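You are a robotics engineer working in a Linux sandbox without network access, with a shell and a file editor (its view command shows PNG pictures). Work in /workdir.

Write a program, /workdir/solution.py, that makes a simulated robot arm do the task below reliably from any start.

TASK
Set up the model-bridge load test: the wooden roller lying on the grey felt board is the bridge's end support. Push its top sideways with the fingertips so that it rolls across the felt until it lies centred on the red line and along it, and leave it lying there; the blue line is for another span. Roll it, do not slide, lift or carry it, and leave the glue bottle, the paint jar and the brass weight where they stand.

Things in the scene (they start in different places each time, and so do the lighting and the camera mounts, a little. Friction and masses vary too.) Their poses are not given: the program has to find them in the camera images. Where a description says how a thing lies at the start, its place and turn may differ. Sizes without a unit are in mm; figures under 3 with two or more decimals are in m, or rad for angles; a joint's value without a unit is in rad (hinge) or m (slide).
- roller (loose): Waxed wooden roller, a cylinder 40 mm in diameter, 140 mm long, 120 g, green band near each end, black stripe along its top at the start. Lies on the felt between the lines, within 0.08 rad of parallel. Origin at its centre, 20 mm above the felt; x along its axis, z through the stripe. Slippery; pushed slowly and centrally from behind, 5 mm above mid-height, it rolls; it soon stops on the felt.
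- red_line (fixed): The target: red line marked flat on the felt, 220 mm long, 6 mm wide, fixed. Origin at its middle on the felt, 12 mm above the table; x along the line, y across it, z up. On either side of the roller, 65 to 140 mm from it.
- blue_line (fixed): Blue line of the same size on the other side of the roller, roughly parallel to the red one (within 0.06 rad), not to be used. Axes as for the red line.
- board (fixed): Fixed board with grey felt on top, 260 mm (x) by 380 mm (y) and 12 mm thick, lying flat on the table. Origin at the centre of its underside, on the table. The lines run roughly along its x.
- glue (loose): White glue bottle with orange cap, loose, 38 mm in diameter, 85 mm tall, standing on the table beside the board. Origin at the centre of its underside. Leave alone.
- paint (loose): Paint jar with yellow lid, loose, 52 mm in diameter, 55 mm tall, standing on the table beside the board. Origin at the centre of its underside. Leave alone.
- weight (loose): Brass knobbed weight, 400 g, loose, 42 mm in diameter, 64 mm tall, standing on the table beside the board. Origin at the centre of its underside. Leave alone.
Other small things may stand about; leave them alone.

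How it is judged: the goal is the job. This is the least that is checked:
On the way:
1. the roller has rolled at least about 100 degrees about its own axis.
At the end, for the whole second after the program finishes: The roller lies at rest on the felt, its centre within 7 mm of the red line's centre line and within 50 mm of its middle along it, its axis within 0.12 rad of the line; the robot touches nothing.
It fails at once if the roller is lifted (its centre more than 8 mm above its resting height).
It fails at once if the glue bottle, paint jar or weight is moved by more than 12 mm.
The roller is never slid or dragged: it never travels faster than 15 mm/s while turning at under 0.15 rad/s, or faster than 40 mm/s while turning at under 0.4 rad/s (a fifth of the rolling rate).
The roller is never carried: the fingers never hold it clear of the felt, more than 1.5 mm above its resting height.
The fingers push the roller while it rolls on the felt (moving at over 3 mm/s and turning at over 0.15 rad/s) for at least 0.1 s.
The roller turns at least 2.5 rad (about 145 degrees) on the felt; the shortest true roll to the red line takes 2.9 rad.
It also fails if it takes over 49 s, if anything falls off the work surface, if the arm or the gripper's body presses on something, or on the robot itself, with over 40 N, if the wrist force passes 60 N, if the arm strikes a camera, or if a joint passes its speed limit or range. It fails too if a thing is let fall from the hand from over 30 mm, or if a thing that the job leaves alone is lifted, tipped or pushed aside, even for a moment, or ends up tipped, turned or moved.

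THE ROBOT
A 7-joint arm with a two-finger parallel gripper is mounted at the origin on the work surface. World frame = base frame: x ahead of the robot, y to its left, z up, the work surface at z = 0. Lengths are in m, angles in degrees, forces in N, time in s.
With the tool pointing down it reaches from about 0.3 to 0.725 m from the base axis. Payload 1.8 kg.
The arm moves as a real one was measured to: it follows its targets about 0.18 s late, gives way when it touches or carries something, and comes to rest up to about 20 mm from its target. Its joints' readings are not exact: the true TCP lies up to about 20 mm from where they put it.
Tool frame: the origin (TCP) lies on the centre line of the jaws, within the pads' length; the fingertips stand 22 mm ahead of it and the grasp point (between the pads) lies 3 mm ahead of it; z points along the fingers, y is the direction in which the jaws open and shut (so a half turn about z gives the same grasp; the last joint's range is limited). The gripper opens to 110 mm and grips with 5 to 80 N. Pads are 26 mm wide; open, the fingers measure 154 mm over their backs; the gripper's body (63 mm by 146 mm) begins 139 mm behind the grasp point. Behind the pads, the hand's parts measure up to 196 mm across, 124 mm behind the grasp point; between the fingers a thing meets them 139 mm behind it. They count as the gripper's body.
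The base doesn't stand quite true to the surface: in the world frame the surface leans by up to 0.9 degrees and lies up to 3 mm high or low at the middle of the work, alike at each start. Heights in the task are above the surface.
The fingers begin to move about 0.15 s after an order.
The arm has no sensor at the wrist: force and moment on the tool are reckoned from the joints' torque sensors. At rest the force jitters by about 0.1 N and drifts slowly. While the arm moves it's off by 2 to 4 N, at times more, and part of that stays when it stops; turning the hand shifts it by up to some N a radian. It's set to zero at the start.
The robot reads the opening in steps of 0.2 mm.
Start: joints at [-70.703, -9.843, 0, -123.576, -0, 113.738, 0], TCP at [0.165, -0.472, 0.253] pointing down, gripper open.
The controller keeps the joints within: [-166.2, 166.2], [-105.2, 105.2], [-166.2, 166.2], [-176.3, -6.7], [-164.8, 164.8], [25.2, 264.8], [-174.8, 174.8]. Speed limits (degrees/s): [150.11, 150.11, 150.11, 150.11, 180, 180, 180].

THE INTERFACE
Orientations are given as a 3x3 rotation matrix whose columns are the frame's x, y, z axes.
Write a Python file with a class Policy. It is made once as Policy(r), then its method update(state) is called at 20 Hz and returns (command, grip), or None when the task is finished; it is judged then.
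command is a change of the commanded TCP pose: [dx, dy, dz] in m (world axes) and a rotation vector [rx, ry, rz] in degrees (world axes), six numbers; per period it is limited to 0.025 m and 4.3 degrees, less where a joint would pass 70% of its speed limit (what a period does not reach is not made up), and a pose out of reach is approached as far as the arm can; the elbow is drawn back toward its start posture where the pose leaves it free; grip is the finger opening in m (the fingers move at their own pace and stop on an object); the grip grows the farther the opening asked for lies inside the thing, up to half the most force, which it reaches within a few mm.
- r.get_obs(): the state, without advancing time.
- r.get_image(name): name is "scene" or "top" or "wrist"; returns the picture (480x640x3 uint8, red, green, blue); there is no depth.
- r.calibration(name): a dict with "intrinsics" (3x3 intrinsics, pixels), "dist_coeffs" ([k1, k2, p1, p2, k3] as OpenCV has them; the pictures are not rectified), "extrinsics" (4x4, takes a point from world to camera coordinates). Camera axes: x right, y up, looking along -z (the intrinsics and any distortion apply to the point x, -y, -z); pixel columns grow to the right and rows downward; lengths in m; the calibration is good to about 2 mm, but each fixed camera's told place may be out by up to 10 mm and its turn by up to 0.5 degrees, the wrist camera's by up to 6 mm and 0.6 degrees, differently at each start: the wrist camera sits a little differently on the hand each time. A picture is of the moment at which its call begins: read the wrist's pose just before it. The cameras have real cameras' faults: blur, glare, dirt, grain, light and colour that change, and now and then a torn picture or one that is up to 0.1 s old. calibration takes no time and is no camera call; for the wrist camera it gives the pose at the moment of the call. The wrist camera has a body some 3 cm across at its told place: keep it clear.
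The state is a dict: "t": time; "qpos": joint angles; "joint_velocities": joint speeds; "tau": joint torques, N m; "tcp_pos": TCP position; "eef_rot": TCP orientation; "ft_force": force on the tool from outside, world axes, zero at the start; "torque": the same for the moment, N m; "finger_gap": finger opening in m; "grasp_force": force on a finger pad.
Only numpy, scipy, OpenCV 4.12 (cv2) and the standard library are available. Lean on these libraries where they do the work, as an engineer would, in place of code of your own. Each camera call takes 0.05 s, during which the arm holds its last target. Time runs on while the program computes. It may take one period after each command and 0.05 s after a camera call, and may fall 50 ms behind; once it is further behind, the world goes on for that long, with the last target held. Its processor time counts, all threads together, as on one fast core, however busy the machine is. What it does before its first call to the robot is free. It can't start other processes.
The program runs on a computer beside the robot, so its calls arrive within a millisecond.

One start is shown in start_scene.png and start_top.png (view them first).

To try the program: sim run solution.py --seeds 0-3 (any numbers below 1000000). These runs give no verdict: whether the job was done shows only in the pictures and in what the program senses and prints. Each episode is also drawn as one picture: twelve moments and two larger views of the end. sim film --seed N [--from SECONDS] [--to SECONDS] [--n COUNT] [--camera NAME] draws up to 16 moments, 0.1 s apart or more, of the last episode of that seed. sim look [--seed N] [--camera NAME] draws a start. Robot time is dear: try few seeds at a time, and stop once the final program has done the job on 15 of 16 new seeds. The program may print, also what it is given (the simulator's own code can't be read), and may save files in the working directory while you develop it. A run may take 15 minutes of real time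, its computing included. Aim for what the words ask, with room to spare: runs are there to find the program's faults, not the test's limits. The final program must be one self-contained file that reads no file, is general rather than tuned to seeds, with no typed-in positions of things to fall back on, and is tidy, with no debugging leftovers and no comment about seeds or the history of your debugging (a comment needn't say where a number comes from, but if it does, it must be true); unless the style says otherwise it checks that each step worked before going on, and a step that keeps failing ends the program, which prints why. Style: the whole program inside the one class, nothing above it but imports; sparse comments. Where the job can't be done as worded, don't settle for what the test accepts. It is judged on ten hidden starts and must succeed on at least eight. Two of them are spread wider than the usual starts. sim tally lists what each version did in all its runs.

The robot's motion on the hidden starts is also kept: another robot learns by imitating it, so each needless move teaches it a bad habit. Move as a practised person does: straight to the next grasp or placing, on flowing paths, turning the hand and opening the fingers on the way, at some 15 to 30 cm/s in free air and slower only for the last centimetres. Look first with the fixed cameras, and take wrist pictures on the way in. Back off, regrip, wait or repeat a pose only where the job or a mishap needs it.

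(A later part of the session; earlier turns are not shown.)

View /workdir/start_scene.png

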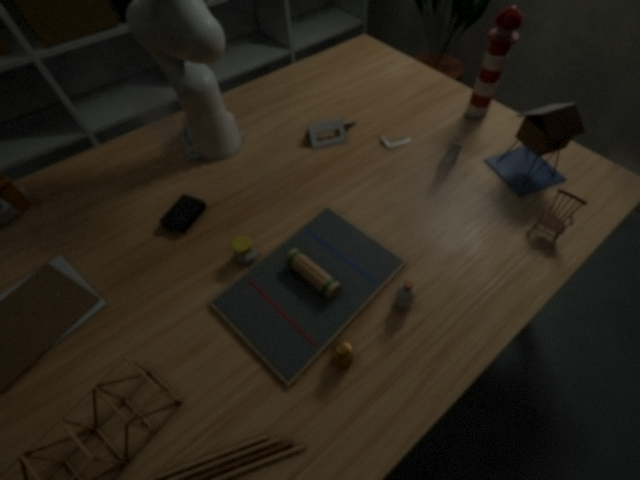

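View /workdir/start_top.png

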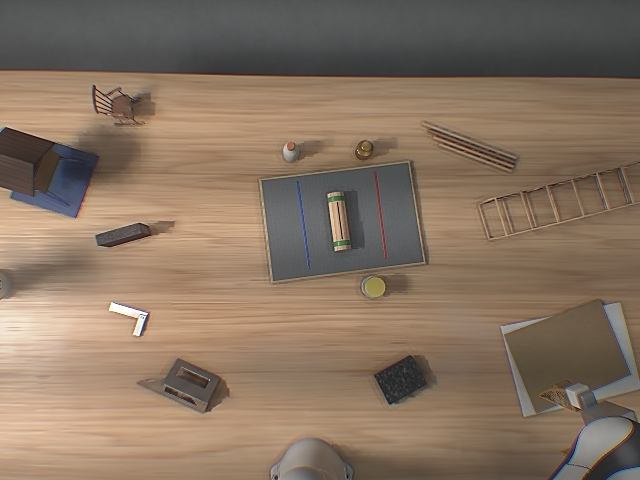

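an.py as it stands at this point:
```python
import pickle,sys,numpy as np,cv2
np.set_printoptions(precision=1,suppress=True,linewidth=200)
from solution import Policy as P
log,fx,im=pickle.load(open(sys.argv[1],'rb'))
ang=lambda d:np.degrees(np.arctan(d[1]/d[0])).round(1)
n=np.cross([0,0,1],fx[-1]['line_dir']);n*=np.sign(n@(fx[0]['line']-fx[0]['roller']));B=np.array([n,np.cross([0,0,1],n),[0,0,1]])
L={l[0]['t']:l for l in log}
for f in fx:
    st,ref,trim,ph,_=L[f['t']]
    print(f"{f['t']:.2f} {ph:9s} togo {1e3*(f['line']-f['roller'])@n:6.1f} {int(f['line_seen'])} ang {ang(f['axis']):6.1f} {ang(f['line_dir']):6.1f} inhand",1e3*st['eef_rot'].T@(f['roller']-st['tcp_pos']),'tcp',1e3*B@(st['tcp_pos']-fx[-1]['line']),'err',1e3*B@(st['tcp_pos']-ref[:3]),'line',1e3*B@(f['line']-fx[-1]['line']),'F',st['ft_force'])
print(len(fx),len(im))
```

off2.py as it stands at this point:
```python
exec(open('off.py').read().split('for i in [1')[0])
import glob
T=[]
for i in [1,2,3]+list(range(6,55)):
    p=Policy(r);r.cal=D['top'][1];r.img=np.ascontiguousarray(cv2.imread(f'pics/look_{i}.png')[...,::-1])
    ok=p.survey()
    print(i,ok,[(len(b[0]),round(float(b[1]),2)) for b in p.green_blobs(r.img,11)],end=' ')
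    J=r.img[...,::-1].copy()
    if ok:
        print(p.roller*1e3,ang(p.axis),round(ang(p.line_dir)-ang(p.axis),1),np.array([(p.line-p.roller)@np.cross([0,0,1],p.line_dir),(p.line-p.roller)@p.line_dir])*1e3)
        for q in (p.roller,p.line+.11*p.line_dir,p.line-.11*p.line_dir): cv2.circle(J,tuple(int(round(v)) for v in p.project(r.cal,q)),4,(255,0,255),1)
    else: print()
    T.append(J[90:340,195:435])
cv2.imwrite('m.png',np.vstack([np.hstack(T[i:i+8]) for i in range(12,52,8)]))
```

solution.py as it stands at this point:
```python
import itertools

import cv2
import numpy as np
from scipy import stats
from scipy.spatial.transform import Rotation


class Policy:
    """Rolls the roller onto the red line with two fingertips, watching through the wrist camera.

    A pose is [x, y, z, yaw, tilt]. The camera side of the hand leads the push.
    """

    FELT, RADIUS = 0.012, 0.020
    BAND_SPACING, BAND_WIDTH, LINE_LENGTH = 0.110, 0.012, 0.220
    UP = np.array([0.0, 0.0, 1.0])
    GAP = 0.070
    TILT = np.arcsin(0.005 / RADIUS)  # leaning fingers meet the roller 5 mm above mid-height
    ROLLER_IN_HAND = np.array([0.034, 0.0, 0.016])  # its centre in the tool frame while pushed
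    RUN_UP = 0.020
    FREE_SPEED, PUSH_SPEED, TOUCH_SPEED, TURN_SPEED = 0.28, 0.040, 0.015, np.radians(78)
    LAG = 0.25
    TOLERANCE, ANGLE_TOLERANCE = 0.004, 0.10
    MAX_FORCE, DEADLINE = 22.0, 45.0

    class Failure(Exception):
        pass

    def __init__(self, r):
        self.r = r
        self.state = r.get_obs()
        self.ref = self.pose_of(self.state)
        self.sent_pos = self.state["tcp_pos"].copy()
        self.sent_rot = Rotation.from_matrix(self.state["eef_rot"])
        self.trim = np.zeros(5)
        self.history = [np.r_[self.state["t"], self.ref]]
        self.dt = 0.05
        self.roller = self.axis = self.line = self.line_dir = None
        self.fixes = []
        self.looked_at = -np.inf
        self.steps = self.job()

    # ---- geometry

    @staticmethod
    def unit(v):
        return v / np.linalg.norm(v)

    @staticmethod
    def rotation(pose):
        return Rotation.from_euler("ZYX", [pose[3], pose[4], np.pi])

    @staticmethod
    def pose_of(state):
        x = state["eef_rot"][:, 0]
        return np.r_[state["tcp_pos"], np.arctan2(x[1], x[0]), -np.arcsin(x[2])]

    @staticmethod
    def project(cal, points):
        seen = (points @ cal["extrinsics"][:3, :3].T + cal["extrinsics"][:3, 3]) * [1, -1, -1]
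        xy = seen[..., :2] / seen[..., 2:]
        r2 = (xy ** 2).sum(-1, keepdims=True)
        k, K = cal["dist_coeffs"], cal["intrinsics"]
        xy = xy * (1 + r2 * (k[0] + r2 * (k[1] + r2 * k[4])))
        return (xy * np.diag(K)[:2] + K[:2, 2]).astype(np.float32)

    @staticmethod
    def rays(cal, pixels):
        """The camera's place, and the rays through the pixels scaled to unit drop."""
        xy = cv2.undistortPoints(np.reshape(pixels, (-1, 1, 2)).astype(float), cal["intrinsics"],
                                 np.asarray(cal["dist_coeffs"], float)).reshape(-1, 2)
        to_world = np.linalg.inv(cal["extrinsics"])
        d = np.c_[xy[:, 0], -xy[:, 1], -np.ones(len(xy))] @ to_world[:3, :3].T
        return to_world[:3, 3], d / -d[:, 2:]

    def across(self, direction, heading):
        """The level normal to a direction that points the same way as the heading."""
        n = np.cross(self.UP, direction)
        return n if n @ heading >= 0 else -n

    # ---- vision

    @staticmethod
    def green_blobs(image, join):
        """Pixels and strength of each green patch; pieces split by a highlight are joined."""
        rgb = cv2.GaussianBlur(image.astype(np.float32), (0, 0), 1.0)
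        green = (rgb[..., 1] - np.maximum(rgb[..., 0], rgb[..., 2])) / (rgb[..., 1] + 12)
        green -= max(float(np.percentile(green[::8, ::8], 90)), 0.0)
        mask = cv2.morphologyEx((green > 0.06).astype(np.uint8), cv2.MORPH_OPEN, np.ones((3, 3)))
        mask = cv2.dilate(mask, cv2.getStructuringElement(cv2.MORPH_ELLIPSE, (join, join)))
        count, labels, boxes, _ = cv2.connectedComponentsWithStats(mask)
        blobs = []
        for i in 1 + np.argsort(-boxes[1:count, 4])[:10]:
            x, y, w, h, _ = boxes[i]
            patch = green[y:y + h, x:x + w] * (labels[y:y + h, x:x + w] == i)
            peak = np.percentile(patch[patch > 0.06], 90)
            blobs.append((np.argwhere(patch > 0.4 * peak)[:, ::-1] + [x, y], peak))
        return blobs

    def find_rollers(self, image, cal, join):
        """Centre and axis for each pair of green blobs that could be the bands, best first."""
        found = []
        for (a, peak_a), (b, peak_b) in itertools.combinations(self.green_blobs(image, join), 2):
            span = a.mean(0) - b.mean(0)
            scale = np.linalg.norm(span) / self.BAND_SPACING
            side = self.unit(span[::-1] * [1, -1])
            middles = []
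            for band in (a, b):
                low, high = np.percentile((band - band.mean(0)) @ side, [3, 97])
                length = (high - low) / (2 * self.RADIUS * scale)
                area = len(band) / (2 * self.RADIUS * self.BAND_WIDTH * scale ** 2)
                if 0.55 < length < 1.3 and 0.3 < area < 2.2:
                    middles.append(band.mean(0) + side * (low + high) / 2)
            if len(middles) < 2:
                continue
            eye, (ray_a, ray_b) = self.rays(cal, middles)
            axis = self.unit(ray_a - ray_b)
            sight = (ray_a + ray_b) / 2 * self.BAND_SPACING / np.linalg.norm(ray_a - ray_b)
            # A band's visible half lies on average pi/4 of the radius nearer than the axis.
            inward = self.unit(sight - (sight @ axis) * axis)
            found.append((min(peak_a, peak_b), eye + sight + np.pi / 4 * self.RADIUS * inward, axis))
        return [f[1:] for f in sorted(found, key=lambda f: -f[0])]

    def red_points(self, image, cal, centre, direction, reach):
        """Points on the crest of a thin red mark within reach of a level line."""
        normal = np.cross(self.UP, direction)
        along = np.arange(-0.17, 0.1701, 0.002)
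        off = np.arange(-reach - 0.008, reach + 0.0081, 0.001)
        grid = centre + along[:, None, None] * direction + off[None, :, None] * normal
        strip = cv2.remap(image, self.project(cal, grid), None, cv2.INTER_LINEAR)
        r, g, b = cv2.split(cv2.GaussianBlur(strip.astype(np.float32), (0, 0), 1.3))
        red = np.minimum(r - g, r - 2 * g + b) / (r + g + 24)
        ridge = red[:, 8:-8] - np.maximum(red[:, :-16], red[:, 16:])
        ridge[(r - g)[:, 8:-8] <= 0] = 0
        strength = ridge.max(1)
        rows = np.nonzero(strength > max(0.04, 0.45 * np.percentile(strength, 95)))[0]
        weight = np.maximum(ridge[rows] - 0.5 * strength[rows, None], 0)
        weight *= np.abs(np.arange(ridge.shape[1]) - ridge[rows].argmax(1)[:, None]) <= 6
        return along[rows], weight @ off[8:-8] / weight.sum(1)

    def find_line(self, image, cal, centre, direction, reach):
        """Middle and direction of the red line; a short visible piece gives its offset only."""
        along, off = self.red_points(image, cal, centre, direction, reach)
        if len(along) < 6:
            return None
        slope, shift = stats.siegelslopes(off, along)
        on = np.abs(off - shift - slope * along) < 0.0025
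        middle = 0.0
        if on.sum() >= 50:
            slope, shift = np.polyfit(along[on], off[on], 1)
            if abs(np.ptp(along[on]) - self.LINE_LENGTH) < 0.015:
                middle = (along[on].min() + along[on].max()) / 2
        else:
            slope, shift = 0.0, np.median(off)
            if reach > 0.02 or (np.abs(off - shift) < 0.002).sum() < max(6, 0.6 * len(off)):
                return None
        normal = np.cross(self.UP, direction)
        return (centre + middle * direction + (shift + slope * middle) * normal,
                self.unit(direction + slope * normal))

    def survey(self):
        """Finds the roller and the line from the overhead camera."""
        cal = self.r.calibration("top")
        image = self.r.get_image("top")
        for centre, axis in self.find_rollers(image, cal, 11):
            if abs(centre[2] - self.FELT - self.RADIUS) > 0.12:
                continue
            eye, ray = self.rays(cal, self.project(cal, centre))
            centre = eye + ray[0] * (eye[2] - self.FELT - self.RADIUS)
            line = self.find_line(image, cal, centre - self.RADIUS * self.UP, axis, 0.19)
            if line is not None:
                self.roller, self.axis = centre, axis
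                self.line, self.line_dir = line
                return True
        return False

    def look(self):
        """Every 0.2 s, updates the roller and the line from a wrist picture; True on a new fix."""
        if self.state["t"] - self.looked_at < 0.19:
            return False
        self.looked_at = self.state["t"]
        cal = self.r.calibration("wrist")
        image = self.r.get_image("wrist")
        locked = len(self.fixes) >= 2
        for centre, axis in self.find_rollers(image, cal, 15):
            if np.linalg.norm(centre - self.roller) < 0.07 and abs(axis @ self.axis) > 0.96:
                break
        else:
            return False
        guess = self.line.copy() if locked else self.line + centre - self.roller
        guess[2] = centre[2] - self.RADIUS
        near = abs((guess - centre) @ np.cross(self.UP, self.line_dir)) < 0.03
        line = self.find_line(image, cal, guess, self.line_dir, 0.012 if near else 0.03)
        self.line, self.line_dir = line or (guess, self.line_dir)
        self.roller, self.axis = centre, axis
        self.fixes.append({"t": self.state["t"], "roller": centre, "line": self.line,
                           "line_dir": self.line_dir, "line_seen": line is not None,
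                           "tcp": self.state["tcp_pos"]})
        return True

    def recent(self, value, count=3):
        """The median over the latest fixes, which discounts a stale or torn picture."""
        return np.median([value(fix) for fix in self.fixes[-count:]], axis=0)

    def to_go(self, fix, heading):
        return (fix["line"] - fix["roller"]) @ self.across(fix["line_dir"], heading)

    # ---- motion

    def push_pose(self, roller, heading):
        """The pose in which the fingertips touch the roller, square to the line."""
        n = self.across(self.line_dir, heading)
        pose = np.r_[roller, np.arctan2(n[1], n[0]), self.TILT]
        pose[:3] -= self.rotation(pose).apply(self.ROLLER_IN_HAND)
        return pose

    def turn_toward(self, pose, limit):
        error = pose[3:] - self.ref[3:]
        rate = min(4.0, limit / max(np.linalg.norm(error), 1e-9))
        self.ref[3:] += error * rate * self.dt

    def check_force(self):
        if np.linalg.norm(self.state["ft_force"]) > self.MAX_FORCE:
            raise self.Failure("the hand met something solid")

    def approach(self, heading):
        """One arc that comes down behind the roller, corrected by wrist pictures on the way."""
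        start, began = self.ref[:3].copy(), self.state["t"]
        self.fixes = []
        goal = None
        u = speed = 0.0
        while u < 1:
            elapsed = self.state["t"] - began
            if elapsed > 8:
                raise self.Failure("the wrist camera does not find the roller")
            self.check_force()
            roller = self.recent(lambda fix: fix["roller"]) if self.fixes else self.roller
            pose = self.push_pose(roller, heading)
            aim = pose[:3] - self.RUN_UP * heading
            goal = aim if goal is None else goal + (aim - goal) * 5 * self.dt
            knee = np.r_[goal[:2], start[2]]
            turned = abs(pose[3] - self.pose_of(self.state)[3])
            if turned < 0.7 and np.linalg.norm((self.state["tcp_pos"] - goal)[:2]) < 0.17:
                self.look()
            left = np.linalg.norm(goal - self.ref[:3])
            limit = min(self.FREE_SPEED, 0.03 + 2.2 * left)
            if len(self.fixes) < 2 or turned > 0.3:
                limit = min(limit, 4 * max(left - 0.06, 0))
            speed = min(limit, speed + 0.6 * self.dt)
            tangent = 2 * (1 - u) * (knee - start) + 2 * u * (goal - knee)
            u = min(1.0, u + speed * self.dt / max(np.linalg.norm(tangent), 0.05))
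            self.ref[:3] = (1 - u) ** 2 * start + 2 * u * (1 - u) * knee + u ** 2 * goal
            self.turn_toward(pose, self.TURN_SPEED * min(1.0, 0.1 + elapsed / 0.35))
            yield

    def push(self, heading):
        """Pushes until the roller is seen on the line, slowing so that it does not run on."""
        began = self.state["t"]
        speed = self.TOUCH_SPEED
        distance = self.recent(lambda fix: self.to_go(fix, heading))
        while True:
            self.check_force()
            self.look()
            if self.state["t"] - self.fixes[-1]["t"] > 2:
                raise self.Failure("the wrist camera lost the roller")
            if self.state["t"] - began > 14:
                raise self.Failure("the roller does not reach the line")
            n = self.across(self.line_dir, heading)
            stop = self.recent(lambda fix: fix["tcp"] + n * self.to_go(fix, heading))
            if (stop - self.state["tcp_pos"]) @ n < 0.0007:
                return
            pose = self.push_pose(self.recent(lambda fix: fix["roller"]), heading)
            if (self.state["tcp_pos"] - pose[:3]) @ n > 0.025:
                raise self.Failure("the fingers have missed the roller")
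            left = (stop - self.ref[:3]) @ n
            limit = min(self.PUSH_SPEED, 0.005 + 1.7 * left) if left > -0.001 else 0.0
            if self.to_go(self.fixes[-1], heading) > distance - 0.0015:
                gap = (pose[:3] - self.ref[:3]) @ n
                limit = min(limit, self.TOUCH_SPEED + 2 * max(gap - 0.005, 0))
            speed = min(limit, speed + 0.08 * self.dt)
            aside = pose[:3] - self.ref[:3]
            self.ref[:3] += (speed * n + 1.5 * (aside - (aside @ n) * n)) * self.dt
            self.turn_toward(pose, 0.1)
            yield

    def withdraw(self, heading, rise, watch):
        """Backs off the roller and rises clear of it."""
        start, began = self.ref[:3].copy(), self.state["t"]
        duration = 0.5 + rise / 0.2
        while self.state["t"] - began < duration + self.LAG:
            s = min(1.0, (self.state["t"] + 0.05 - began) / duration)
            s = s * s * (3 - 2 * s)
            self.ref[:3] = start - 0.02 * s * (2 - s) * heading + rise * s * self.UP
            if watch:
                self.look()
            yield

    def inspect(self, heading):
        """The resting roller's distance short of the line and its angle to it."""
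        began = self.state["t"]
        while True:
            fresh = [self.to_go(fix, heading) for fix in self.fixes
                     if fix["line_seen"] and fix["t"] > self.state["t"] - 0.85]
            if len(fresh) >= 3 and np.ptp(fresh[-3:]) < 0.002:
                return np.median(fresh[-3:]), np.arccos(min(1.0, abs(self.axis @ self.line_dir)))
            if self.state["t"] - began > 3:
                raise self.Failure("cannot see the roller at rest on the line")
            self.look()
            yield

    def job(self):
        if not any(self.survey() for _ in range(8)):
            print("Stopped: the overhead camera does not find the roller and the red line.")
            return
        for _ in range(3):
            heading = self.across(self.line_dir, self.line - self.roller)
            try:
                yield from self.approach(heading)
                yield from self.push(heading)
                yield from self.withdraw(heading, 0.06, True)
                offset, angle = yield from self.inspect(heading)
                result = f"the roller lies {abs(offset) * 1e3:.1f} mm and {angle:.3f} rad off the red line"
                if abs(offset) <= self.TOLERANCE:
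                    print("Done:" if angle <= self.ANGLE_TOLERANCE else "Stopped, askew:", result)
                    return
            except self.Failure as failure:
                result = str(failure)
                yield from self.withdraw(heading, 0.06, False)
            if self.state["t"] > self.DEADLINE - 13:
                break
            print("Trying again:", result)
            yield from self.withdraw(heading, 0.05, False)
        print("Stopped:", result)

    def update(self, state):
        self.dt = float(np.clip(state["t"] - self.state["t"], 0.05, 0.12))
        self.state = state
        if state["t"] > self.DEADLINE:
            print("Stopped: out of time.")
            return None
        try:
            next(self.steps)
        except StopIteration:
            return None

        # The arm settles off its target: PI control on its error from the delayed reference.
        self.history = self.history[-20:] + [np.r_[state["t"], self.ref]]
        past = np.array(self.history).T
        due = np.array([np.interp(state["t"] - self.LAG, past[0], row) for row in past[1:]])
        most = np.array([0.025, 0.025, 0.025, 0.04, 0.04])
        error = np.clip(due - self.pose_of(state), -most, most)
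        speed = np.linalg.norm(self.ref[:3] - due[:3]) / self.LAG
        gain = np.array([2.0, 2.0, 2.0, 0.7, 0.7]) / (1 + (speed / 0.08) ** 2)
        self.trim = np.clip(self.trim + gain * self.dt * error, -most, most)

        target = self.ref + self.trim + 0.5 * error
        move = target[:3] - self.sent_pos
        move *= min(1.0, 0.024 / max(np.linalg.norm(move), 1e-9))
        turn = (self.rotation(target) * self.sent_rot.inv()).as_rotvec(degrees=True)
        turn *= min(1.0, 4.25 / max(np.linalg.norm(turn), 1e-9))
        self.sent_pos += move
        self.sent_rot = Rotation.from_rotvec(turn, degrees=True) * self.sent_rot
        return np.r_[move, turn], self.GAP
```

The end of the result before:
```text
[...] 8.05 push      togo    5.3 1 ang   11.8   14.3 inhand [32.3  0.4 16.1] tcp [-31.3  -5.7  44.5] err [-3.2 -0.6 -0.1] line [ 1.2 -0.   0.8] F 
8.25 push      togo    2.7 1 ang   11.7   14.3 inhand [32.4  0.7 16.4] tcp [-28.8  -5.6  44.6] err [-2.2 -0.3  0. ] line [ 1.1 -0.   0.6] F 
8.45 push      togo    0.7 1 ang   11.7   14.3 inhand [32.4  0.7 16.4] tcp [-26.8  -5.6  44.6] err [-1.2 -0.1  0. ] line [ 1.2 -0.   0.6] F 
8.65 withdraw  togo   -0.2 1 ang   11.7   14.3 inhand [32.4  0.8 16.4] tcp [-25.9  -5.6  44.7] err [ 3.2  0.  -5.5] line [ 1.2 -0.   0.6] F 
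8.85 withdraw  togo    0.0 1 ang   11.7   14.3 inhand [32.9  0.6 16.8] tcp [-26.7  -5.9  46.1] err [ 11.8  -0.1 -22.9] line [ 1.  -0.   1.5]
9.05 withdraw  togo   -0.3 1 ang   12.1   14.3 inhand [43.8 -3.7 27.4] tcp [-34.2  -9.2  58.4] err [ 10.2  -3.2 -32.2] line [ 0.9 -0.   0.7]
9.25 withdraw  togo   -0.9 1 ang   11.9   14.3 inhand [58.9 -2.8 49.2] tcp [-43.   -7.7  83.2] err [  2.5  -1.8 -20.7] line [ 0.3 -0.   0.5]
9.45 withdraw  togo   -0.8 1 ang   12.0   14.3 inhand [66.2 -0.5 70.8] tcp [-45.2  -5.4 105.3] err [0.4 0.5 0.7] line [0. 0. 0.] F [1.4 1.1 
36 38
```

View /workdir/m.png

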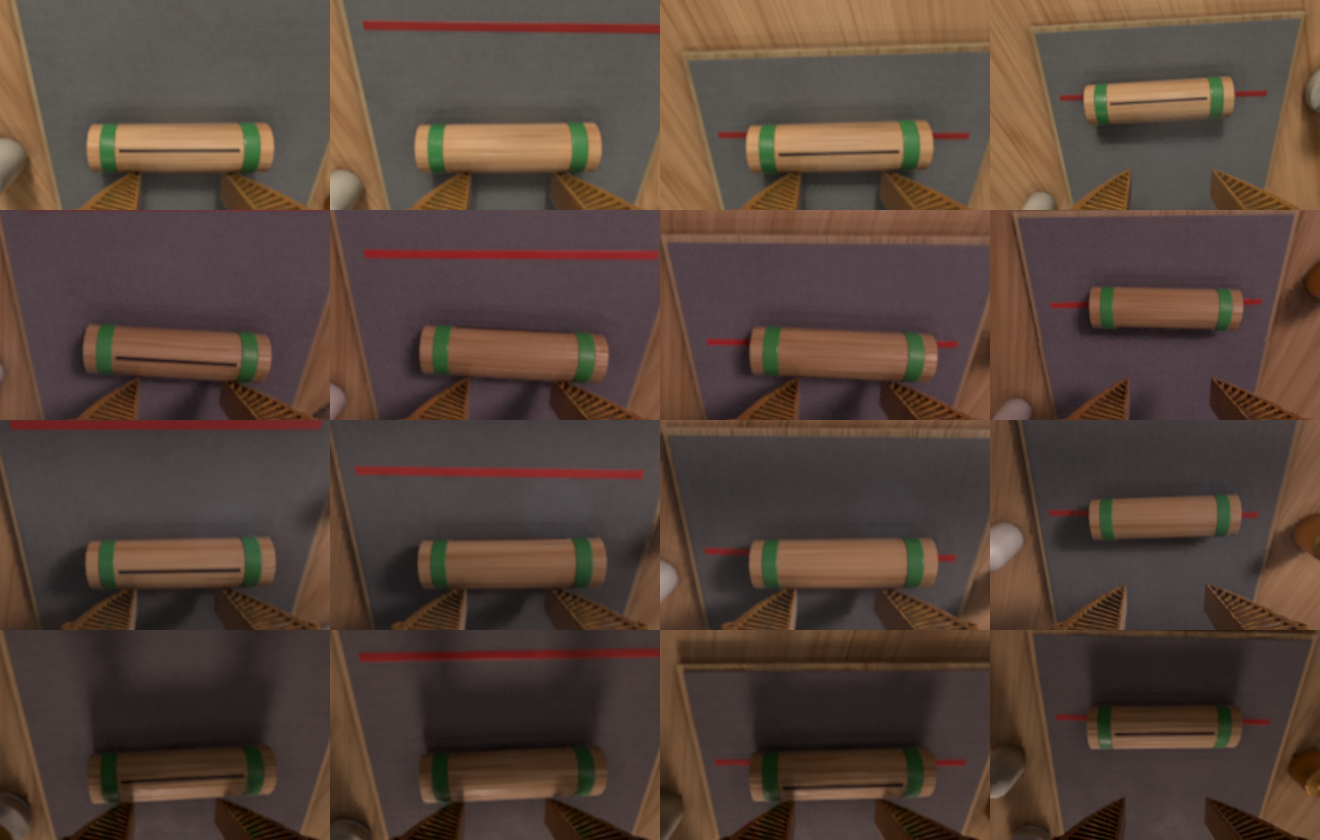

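```bash
cd /workdir; python3 an.py d/r009.pkl | cut -c1-150 | tail -14;  python3 an.py d/r006.pkl | cut -c1-150; sim film --seed 129 --from 7.8 --to 10.6 --n 12 --camera wrist
```

```text
6.80 push      togo   23.1 1 ang   15.4   14.7 inhand [33.2  0.  15.9] tcp [-52.9   0.9  43.1] err [-9.8  0.7 -0.3] line [-1.5  0.  -0.4] F [0.6 1.7 0
7.00 push      togo   15.3 1 ang   15.0   15.0 inhand [33.3 -0.3 15.8] tcp [-44.8   0.7  43.2] err [-6.6  0.4 -0.3] line [-1.1  0.  -0.3] F [0.5 1.5 0
7.20 push      togo    8.7 1 ang   15.1   15.0 inhand [33.7 -0.1 15.6] tcp [-38.8   0.9  43. ] err [-4.1  0.5 -0.6] line [-1.2  0.  -0.5] F [-0.6  1.2
7.40 push      togo    5.5 1 ang   15.2   15.0 inhand [33.3  0.4 15.6] tcp [-35.3   1.3  43. ] err [-3.   0.8 -0.6] line [-1.3  0.  -0.4] F [ 0.   0.8
7.60 push      togo    3.0 1 ang   15.1   15.0 inhand [33.5  0.5 15.7] tcp [-32.9   1.4  43.3] err [-2.2  0.8 -0.3] line [-1.3 -0.  -0.2] F [ 0.5  1.3
7.80 push      togo    1.1 1 ang   15.2   15.0 inhand [33.4  0.3 16.2] tcp [-30.8   1.2  43.5] err [-1.3  0.5 -0.1] line [-1.4 -0.  -0.5] F [ 0.1  0.9
8.00 withdraw  togo   -0.1 1 ang   15.4   15.0 inhand [33.2  0.3 16.2] tcp [-29.6   1.2  43.4] err [ 3.5  0.5 -5.8] line [-1.5 -0.  -0.5] F [ 0.1  1.2
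8.20 withdraw  togo   -0.3 1 ang   15.2   15.0 inhand [33.7  0.3 16.7] tcp [-29.7   1.2  44.1] err [ 12.8   0.6 -23.9] line [-1.4  0.  -0.5] F [-0.1  
8.40 withdraw  togo   -0.4 1 ang   15.0   15.0 inhand [38.4 -0.1 22.8] tcp [-32.2   0.9  51.8] err [ 16.2   0.4 -37.9] line [-1.3  0.  -0. ] F [-0.5  
8.60 withdraw  togo   -0.6 1 ang   14.3   15.0 inhand [52.8  3.1 45.7] tcp [-39.9   2.9  77.1] err [  9.6   2.4 -25.8] line [-1.  -0.  -0.6] F [ 0.4  
8.80 withdraw  togo    2.0 1 ang   16.1   15.0 inhand [61.6  4.8 70.7] tcp [-44.4   3.9 103.7] err [5.1 3.4 0.1] line [-0.2 -0.  -0.2] F [0.9 1.1 0.8]
9.00 inspect   togo    1.8 1 ang   16.2   15.0 inhand [63.9  3.6 75.3] tcp [-45.5   2.8 108.1] err [4.1 2.3 4.5] line [-0.3 -0.  -0.7] F [-0.   0.6  0
9.20 inspect   togo    2.0 1 ang   16.0   15.0 inhand [67.8 -2.2 67.4] tcp [-50.3  -2.1 102.5] err [-0.7 -2.6 -1.1] line [0. 0. 0.] F [ 1.2  1.3 -0.9]
39 41
1.70 approach  togo  131.5 0 ang  -22.1  -19.8 inhand [221.4 -72.9 151.5] tcp [-341.1   50.5  199.9] err [-56.1  10.4  25. ] line [-10.2   4.2  -7.8] 
1.90 approach  togo  131.5 0 ang  -17.3  -19.8 inhand [196.9 -15.8 131. ] tcp [-296.4   46.4  185.5] err [-53.2  28.6  40. ] line [-4.6  1.9 -2.8] F [
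2.10 approach  togo  129.7 0 ang  -17.7  -19.8 inhand [157.4   8.  110.4] tcp [-258.5   30.   162.8] err [-49.4  23.7  52.6] line [-4.6  1.9 -0.8] F [
2.30 approach  togo  128.2 0 ang  -18.5  -19.8 inhand [110.7  16.1  79.1] tcp [-220.4   17.7  123.8] err [-28.1  16.6  42.1] line [-4.6  1.9  0.1] F [
2.50 approach  togo  128.0 0 ang  -19.1  -19.8 inhand [79.3 13.3 49.7] tcp [-197.6   11.1   87.8] err [-12.1  12.7  24.8] line [-4.6  1.9  0.1] F [ 2.
2.70 approach  togo  130.9 1 ang  -18.9  -20.3 inhand [64.8  7.5 31.5] tcp [-188.1    5.4   66.2] err [-5.5  7.4 15. ] line [-2.   2.  -0.3] F [ 2.9  
2.90 approach  togo  131.6 1 ang  -19.1  -20.2 inhand [57.9  4.4 20.7] tcp [-184.2    2.7   54.1] err [-2.4  4.3 10.1] line [-1.5 -0.  -0.3] F [3.4 4.
3.10 push      togo  130.9 1 ang  -19.1  -20.2 inhand [55.   3.5 13. ] tcp [-183.     2.4   45.9] err [-6.4  3.7  2. ] line [-2.  -0.  -0.3] F [ 2.2  
3.30 push      togo  132.6 1 ang  -19.1  -20.2 inhand [50.8  2.6 11.4] tcp [-179.5    1.8   43.1] err [-8.9  2.7 -0.7] line [-0.4 -0.  -0.5] F [ 2.   
3.50 push      togo  133.5 1 ang  -19.1  -20.0 inhand [44.4  0.3 13.8] tcp [-171.6   -0.6   43.9] err [-5.   0.   0.1] line [ 1.7 -2.  -0.3] F [ 2.8  
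3.70 push      togo  133.2 1 ang  -19.2  -20.1 inhand [38.3 -0.7 15.8] tcp [-165.8   -0.8   43.8] err [-2.2 -0.5  0.1] line [ 0.7  0.  -0.7] F [2.4 4.
3.90 push      togo  132.7 1 ang  -19.5  -20.1 inhand [36.   0.1 15.3] tcp [-163.9   -0.    43.1] err [-3.2  0.1 -0.6] line [-0.  -0.  -0.5] F [ 2.8  
4.10 push      togo  133.2 1 ang  -19.3  -20.1 inhand [33.5 -0.5 16. ] tcp [-161.6   -0.6   43.3] err [-4.  -0.7 -0.4] line [ 0.1 -0.  -0.4] F [2.3 3.
4.30 push      togo  133.2 1 ang  -19.3  -20.1 inhand [29.9 -1.1 17.2] tcp [-157.9   -1.1   43.4] err [-3.2 -1.4 -0.2] line [ 0.1 -0.  -0.5] F [ 2.5  
4.50 push      togo  130.7 1 ang  -19.2  -20.2 inhand [29.3 -1.  16.8] tcp [-154.8   -0.7   43.1] err [-3.1 -1.1 -0.5] line [ 0.1 -0.  -0.3] F [2.9 3.
4.70 push      togo  128.1 1 ang  -19.3  -20.2 inhand [29.3 -1.2 16.7] tcp [-152.3   -0.7   43.1] err [-3.8 -1.2 -0.5] line [ 0.1 -0.  -0.3] F [3.8 3.
4.90 push      togo  125.1 1 ang  -19.3  -20.2 inhand [29.3 -1.7 16.8] tcp [-149.2   -1.    43.2] err [-6.8 -1.7 -0.4] line [ 0.1 -0.  -0.2] F [3.  4.
5.10 push      togo  122.0 1 ang  -19.4  -20.3 inhand [29.3 -2.1 16.8] tcp [-144.    -1.    43.2] err [-9.6 -2.  -0.5] line [ 2.2  0.  -0.2] F [1.6 3.
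5.30 push      togo  111.9 1 ang  -19.1  -20.4 inhand [29.4 -2.6 16.7] tcp [-136.    -0.9   43. ] err [-9.6 -2.1 -0.7] line [ 0.3  0.  -0.3] F [ 2.1  
5.50 push      togo  104.1 1 ang  -19.1  -20.5 inhand [29.3 -2.3 16.6] tcp [-128.1   -0.1   43.2] err [-9.6 -1.6 -0.5] line [ 0.3  0.  -0.1] F [ 2.4  
5.70 push      togo   96.9 1 ang  -19.1  -20.5 inhand [29.2 -2.8 17. ] tcp [-120.7   -0.1   43.5] err [-10.2  -1.9  -0.2] line [ 0.3  0.  -0.1] F [ 2.
5.90 push      togo   89.4 1 ang  -19.3  -20.6 inhand [29.4 -3.3 17.1] tcp [-113.3   -0.1   43.6] err [-10.8  -2.3  -0.2] line [ 0.2  0.  -0.2] F [2.9
6.10 push      togo   81.3 1 ang  -19.3  -20.7 inhand [29.3 -3.1 16.9] tcp [-105.2    0.6   43.6] err [-10.7  -2.   -0.2] line [ 0.3  0.  -0.1] F [1.3
6.30 push      togo   72.8 1 ang  -19.4  -20.8 inhand [29.3 -2.8 16.8] tcp [-96.7   1.5  43.7] err [-10.2  -1.4  -0.2] line [0.2 0.  0.1] F [1.6 3.7 0
6.50 push      togo   64.8 1 ang  -19.4  -20.9 inhand [29.4 -2.8 16.9] tcp [-88.8   2.   43.8] err [-10.4  -1.3  -0.1] line [0.2 0.  0.1] F [ 2.1  4.5
6.70 push      togo   56.8 1 ang  -19.4  -21.0 inhand [29.4 -2.8 17. ] tcp [-80.9   2.5  43.8] err [-10.4  -1.3  -0.1] line [ 0.2 -0.   0. ] F [ 2.   
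6.90 push      togo   48.3 1 ang  -19.3  -21.1 inhand [29.6 -2.7 16.9] tcp [-72.7   3.1  43.8] err [-10.2  -1.1  -0.2] line [ 0.1 -0.   0. ] F [ 3.   
7.10 push      togo   40.2 1 ang  -19.4  -21.1 inhand [29.6 -2.7 16.9] tcp [-64.6   3.7  43.9] err [-10.1  -0.9  -0.1] line [ 0.1 -0.   0.1] F [2.1 3.
7.30 push      togo   32.3 1 ang  -19.5  -21.2 inhand [29.6 -2.8 16.9] tcp [-56.7   4.1  43.9] err [-10.2  -0.9  -0.1] line [ 0.1 -0.   0.2] F [2.3 3.
7.50 push      togo   24.4 1 ang  -19.4  -21.3 inhand [29.5 -2.8 16.8] tcp [-48.7   4.6  43.9] err [-9.6 -0.9 -0.1] line [0.1 1.  0.3] F [2.6 3.4 0.1]
7.70 push      togo   17.9 1 ang  -19.5  -21.3 inhand [29.5 -2.8 16.5] tcp [-40.7   5.2  43.9] err [-7.  -0.8 -0.2] line [1.6 0.  0.6] F [2.5 4.1 0.2]
7.90 push      togo   11.2 1 ang  -19.1  -21.3 inhand [29.6 -2.8 16.3] tcp [-34.4   5.6  43.7] err [-4.6 -0.9 -0.4] line [1.4 0.  0.6] F [ 2.6  4.4 -0
8.10 push      togo    5.5 1 ang  -19.3  -21.3 inhand [29.8 -2.9 16.4] tcp [-30.4   5.8  43.7] err [-3.5 -1.1 -0.6] line [-0.1  0.   0.3] F [3.1 4.  0
8.30 push      togo    2.7 1 ang  -19.3  -21.3 inhand [29.8 -2.7 16.7] tcp [-27.5   6.2  44. ] err [-2.5 -1.1 -0.4] line [-0.1  0.   0.4] F [3.1 2.5 0
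8.50 withdraw  togo    0.4 1 ang  -19.3  -21.3 inhand [29.9 -2.2 16.8] tcp [-25.1   6.8  44.2] err [-0.4 -0.8 -0.8] line [0.1 0.  0.5] F [ 2.7  3.5 -0
8.70 withdraw  togo   -1.1 1 ang  -19.4  -21.3 inhand [30.  -1.8 16.8] tcp [-24.    7.3  44.2] err [  8.4  -0.1 -14. ] line [-0.2  0.   0.5] F [ 1.8  
8.90 withdraw  togo   -1.0 1 ang  -19.3  -21.3 inhand [33.4 -3.6 18.1] tcp [-27.    5.7  46.4] err [ 13.9  -1.5 -33.5] line [-0.2  0.   0.4] F [ 2.9  
9.10 withdraw  togo   -1.0 1 ang  -19.2  -21.3 inhand [45.5 -6.8 31.9] tcp [-35.2   2.8  62.9] err [  8.8  -4.2 -35.9] line [-0.3  0.   0.2] F [ 2.5  
9.30 withdraw  togo   -1.4 1 ang  -18.6  -21.3 inhand [59.3 -7.2 59.2] tcp [-41.1   2.1  92.4] err [  3.1  -4.9 -11.9] line [-0.3  0.  -0.1] F [3.1 3.
9.50 withdraw  togo   -1.2 1 ang  -18.6  -21.3 inhand [63.8 -6.7 75.8] tcp [-41.5   3.  109.6] err [ 2.7 -4.1  5.3] line [0. 0. 0.] F [ 1.8  3.5 -0.1]
40 42
picture: /workdir/pics/part_0_129.png
```

```bash
cd /workdir; cat > v3.py <<'E'
import pickle,numpy as np,cv2
from solution import Policy
log,fx,im=pickle.load(open('d/r009.pkl','rb'))
W=[i for i in im if i[0]=='wrist'];T=[]
for j in (-7,-4,-3,-1):
    I=W[j][3];J=(255*(I[...,::-1]/255*2).clip(0,1)**.7).astype('u1');K=J.copy()
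    for p,_ in Policy.green_blobs(I,15): K[p[:,1],p[:,0]]=(255,0,255)
    T.append(np.hstack([J[150:280,210:480],K[150:280,210:480]]))
cv2.imwrite('m.png',cv2.resize(np.vstack(T),None,fx=3,fy=3,interpolation=0))
E
python3 v3.py
```

View /workdir/m.png

View /workdir/pics/part_0_129.png

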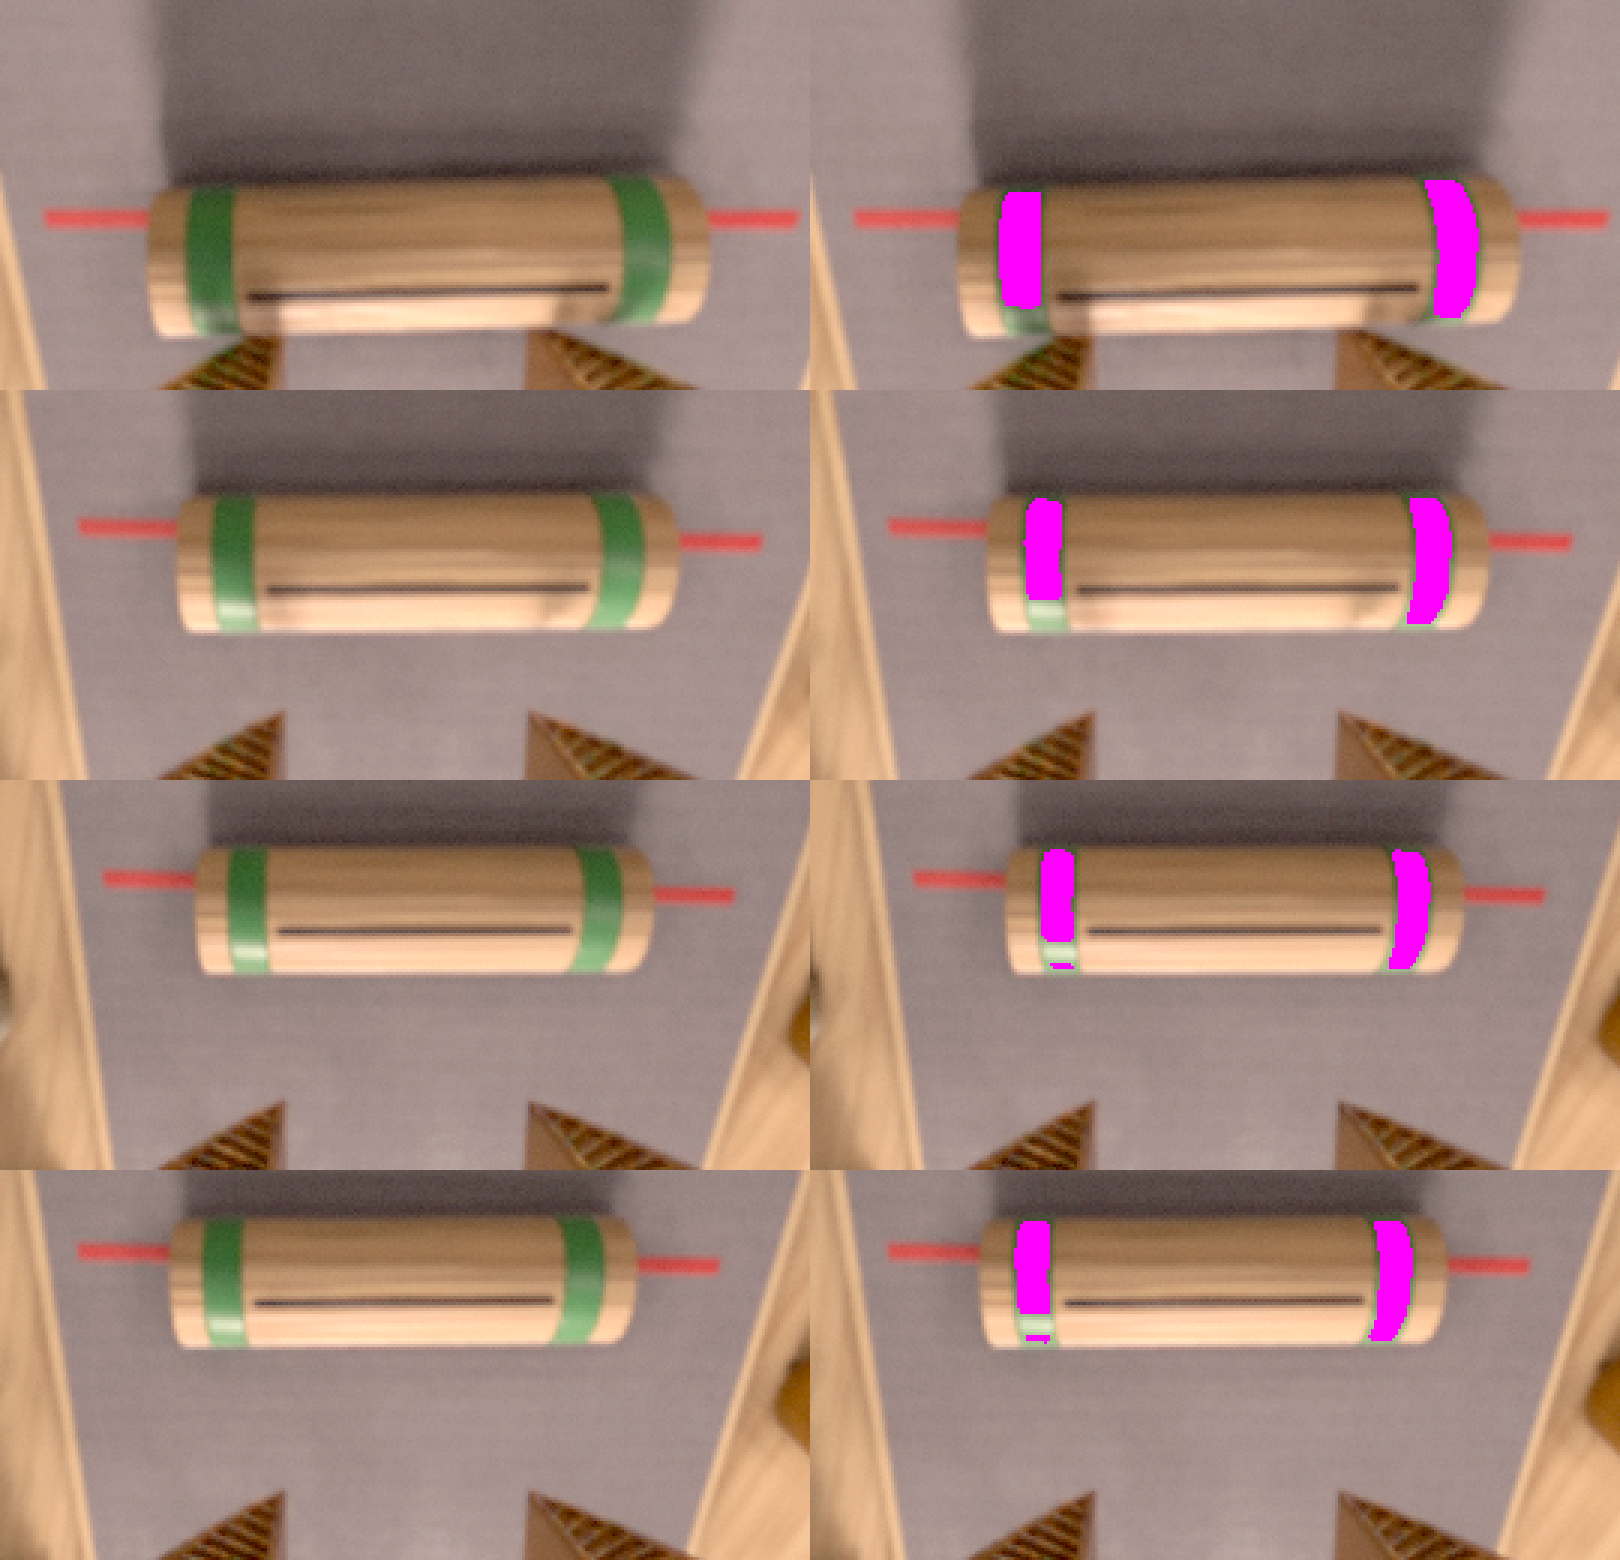

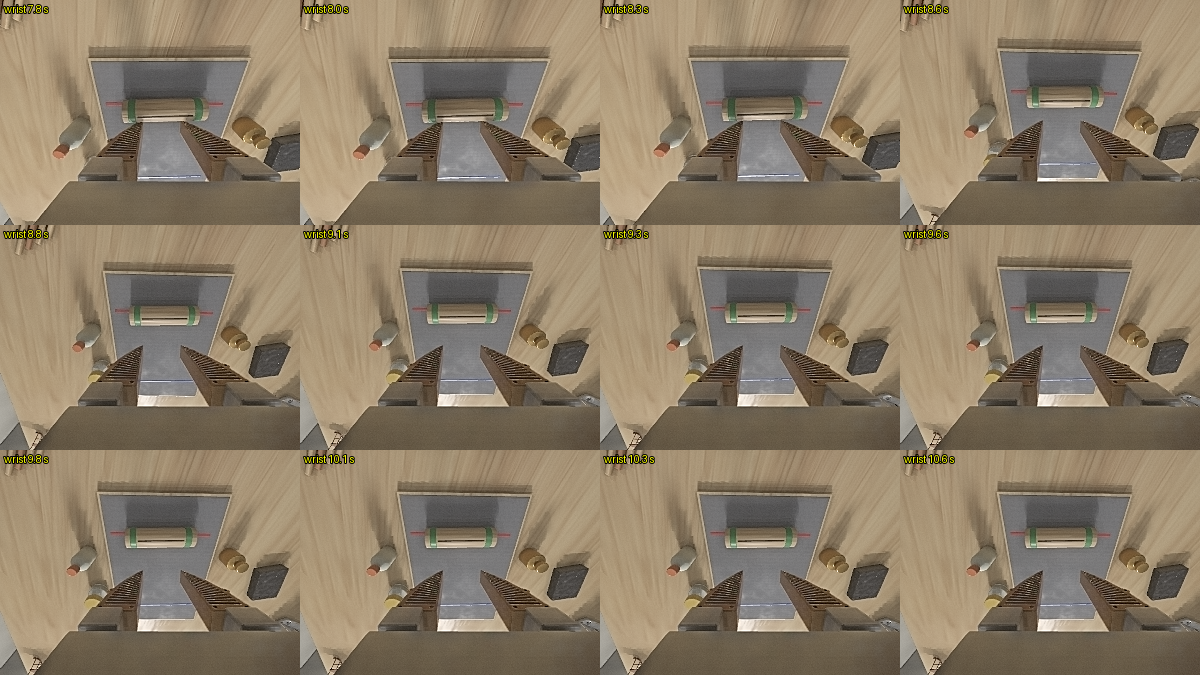

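```bash
cd /workdir; python3 - <<'E'
s=open('solution.py').read()
a=s.index("            if len(middles) < 2:");b=s.index("    def red_points")
s=s[:a]+'''            if len(middles) == 2:
                middles += self.outline_shift(image, cal, *self.roller_from_bands(cal, middles))
                found.append((min(peak_a, peak_b), *self.roller_from_bands(cal, middles)))
        return [f[1:] for f in sorted(found, key=lambda f: -f[0])]

    def roller_from_bands(self, cal, middles):
        eye, (ray_a, ray_b) = self.rays(cal, middles)
        axis = self.unit(ray_a - ray_b)
        sight = (ray_a + ray_b) / 2 * self.BAND_SPACING / np.linalg.norm(ray_a - ray_b)
        # A band's visible half lies on average pi/4 of the radius nearer than the axis.
        inward = self.unit(sight - (sight @ axis) * axis)
        return eye + sight + np.pi / 4 * self.RADIUS * inward, axis

    def outline_shift(self, image, cal, centre, axis):
        """Pixel shifts that put the bands' middles midway between the wood's two edges."""
        side = self.unit(np.cross(axis, centre - np.linalg.inv(cal["extrinsics"])[:3, 3]))
        step = 0.00025
        off = np.arange(-112, 113) * step
        width = round(2 * self.RADIUS / step)
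        stations, shifts = [0.025, -0.025], []
        for station in stations:
            along = station + np.linspace(-0.017, 0.017, 35)
            grid = centre + along[:, None, None] * axis + off[None, :, None] * side
            profile = cv2.remap(image, self.project(cal, grid), None, cv2.INTER_LINEAR).mean(0)
            edge = ndimage.gaussian_filter1d(profile[:, 1] - profile[:, 2], 4, order=1)
            score = np.maximum(edge[:-width], 0) * np.maximum(-edge[width:], 0)
            if score.max() < 0.01:
                return np.zeros((2, 2))
            shifts.append(off[score.argmax()] + self.RADIUS)
        ends = np.array([0.5, -0.5]) * self.BAND_SPACING
        bands = centre + np.outer(ends, axis)
        moved = bands + np.outer(np.polyval(np.polyfit(stations, shifts, 1), ends), side)
        return self.project(cal, moved) - self.project(cal, bands)

'''+s[b:]
s=s.replace("middles += self.outline_shift(image, cal, *self.roller_from_bands(cal, middles))","rough = self.roller_from_bands(cal, middles)\n                middles = np.array(middles) + self.outline_shift(image, cal, *rough)")
s=s.replace("from scipy import stats","from scipy import ndimage, stats")
open('solution.py','w').write(s)
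E
cat > re.py.txt <<'E'
exec(open('off.py').read().split('for i in [1')[0])
import sys
for fn in sys.argv[1:]:
    log,fx,im=pickle.load(open(fn,'rb'))
    p=Policy(r);r.cal,r.img=im[0][2:];p.survey();h=p.line-p.roller;A=[];tm=0
    old={f['t']:f for f in fx}
    for n,o,r.cal,r.img in im:
        if n!='wrist':continue
        p.state=o;t=time.time();ok=p.look();tm=max(tm,time.time()-t)
        if ok and o['t'] in old: A.append((1e3*p.to_go(p.fixes[-1],h),1e3*p.to_go(old[o['t']],h),ang(p.axis),ang(old[o['t']]['axis']),1e3*p.roller[2]))
    A=np.array(A);print(fn,len(A),len(fx),round(tm,3));print(' new-old',A[:,0]-A[:,1]);print(' end',A[-7:,0]);print(' ang',A[:,2]-np.median(A[:,2]),np.median(A[:,2])-np.median(A[:,3]))
E
python3 re.py.txt d/r00*.pkl; python3 off2.py | awk '{print $2}' | sort | uniq -c; python3 off2.py | head -14
```

```text
d/r004.pkl 30 30 0.014
 new-old [-1.8  1.1  0.8  0.9  0.6  0.6  0.9  0.7  0.6  0.4  0.3  0.5  0.3  0.4  0.2  0.2  0.5  0.3 -0.4  0.1  0.5  0.5  0.4  0.4  0.4  0.8  0.4  0.7  0.8  0.7]
 end [ 2.7  1.5  0.8  0.4  0.4  0.  -0.1]
 ang [ 1.2  0.7  0.8  0.3  0.1 -0.2 -0.1 -0.1 -0.3 -0.5 -0.3  0.2 -0.2 -0.8 -0.2 -0.4  0.2  0.1 -0.   0.  -0.5 -0.6 -0.4  0.2  0.2  0.  -0.1  0.6  0.3  0.2] -0.16500000000000092
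d/r005.pkl 36 36 0.01
 new-old [ 0.   0.5  0.4  0.3  0.8  0.6  0.4  0.4  0.4  0.6  0.1  0.1  0.2  1.2  0.8  0.5  0.8  0.5  0.3  0.4  0.1  0.  -0.5  0.3 -0.3 -0.7 -0.9  0.8  0.7  0.4  0.4  0.4  0.5  0.6  0.8 -0.3]
 end [ 2.3  1.2  0.2  0.3  0.  -1.  -0.7]
 ang [ 0.1 -0.3  0.1 -0.1 -0.   0.3  0.3  0.5  0.3  0.2  0.3 -0.1  0.1 -0.3 -0.2 -0.   0.2  0.1  0.1  0.3 -0.2 -0.1 -0.1 -0.1  0.  -0.1 -0.1  0.2 -0.  -0.1  0.  -0.1  0.   0.  -0.4 -0.3] 0.015000000000000568
d/r006.pkl 40 40 0.011
 new-old [ 2.7  2.7  2.4  2.2  2.7  0.9  0.7  0.9  0.8  0.6  0.6  0.6  0.4  0.1  0.1  0.3  0.1  0.4  0.4 -0.3  0.4  0.4  0.3  0.2  0.2  0.2  0.2  0.2  0.4 -0.3 -1.5 -0.1 -0.1  0.3  0.  -0.  -0.2  0.1  0.7
  0.8]
 end [ 3.   0.5 -1.2 -1.2 -0.9 -0.7 -0.4]
 ang [ 2.1  2.1  1.9  1.4  0.8  0.4  0.7  0.5  0.5  0.4  0.4  0.1  0.2 -0.3 -0.2  0.  -0.1 -0.4 -0.2 -0.1 -0.1 -0.4  0.  -0.4 -0.4 -0.4 -0.3 -0.4 -0.2 -0.4 -0.9 -0.2 -0.4  0.   0.   0.1  0.3  0.7  0.4
  0.4] -0.3200000000000003
d/r007.pkl 36 36 0.01
 new-old [-0.2  0.3  0.5  0.8  0.5  0.5  0.5  0.7  0.7  0.5  0.5  0.4  0.3  0.4  0.4  0.5  0.5  0.   0.5  0.3  0.3  0.2  0.4  0.3  0.4  0.1  0.   0.1  0.4  0.3  0.2  0.2  0.1  0.1  0.1 -0.2]
 end [ 3.   0.9  0.   0.1 -0.3 -0.8 -1. ]
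 ang [ 1.2  0.3  0.6  0.2  0.2  0.2 -0.2  0.1  0.1 -0.1 -0.4 -0.4 -0.2  0.1  0.1  0.2  0.2  0.2 -0.  -0.1  0.  -0.3 -0.   0.2 -0.1 -0.5 -0.1 -0.1 -0.1 -0.2 -0.5 -0.5 -0.2  0.2  0.5  0.1] -0.19000000000000128
d/r008.pkl 36 36 0.011
 new-old [ 0.6  0.8  0.8  0.8  0.8  0.8  0.8  0.9  0.5  0.4  0.3  0.3  0.3  0.5  0.4  0.5  0.7  0.1  0.9  0.7  0.5  0.5  0.8  0.5  0.3 -0.   0.1  0.4  0.4  0.3  0.3  0.4  0.4  0.5  0.7  0.4]
 end [ 2.4  1.   0.5  0.4 -0.  -0.2 -0.2]
 ang [ 1.6  0.5  0.5  0.3  0.1  0.   0.1  0.3  0.   0.3 -0.   0.   0.2 -0.1  0.1 -0.1  0.  -0.1 -0.  -0.1  0.  -0.3 -0.1 -0.1 -0.1 -0.2  0.1  0.  -0.1 -0.  -0.1 -0.3 -0.  -0.1 -0.   0.3] -0.24499999999999744
d/r009.pkl 39 39 0.012
 new-old [3.2 3.8 3.1 0.6 2.6 2.4 2.3 2.2 2.1 2.3 2.  2.  2.1 2.  2.1 2.2 1.8 2.7 2.  2.1 2.1 1.9 2.1 2.1 1.5 1.6 1.9 1.2 2.8 2.3 2.4 2.4 2.3 2.1 2.5 2.6 0.1 0.6 0.2]
 end [2.2 1.9 2.1 2.  2.1 2.4 2.2]
 ang [ 0.   0.4  0.7  0.6  0.3  0.2 -0.   0.2  0.  -0.1 -0.1  0.1 -0.3  0.   0.1  0.   0.1  0.1  0.   0.  -0.  -0.2 -0.   0.3 -0.2  0.2 -0.1  0.1 -0.1  0.3 -0.1 -0.1 -0.1 -0.   0.  -0.4 -0.3 -0.3 -0.2] 1.5399999999999991
     52 True
1 True [(77, 0.29), (69, 0.26)] [597.2 153.1  32. ] 17.71 1.7 [110.9   8.3]
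2 True [(65, 0.27), (61, 0.27)] [602.4  70.4  32. ] -13.74 -4.4 [93.8  6.8]
3 True [(54, 0.24), (69, 0.22)] [606.1  65.5  32. ] 0.9 0.3 [126.6  -3.3]
6 True [(74, 0.32), (68, 0.32), (16, 0.12)] [552.6 104.7  32. ] -7.48 2.2 [-95.3   8.3]
7 True [(81, 0.28), (80, 0.31)] [447.1 -10.1  32. ] -9.39 -1.4 [105.6  -2.6]
8 True [(67, 0.26), (70, 0.27)] [502.8  20.6  32. ] 9.59 0.9 [86.9 15.3]
9 True [(82, 0.27), (67, 0.26)] [573.4  78.   32. ] 12.18 2.5 [-95.9   4.9]
10 True [(67, 0.29), (65, 0.28)] [702.7  12.7  32. ] -16.96 3.0 [99.  10.2]
11 True [(56, 0.2), (51, 0.2)] [447.8  27.   32. ] -16.34 -2.5 [-133.2   -2.1]
12 True [(82, 0.3), (72, 0.29)] [612.7  21.9  32. ] -12.77 -1.2 [ 86.5 -12.8]
13 True [(74, 0.25), (63, 0.24), (48, 0.08), (23, 0.08)] [595.5  96.1  32. ] -8.28 -1.8 [98.9 -9. ]
14 True [(85, 0.28), (79, 0.28)] [721.1  62.1  32. ] 11.82 3.0 [-109.8    2.3]
15 True [(86, 0.32), (83, 0.32)] [526.4  85.6  32. ] -13.44 -1.3 [-102.8   -7.7]
16 True [(64, 0.26), (62, 0.26)] [703.   60.8  32. ] 2.67 0.3 [-132.3   20.4]
```

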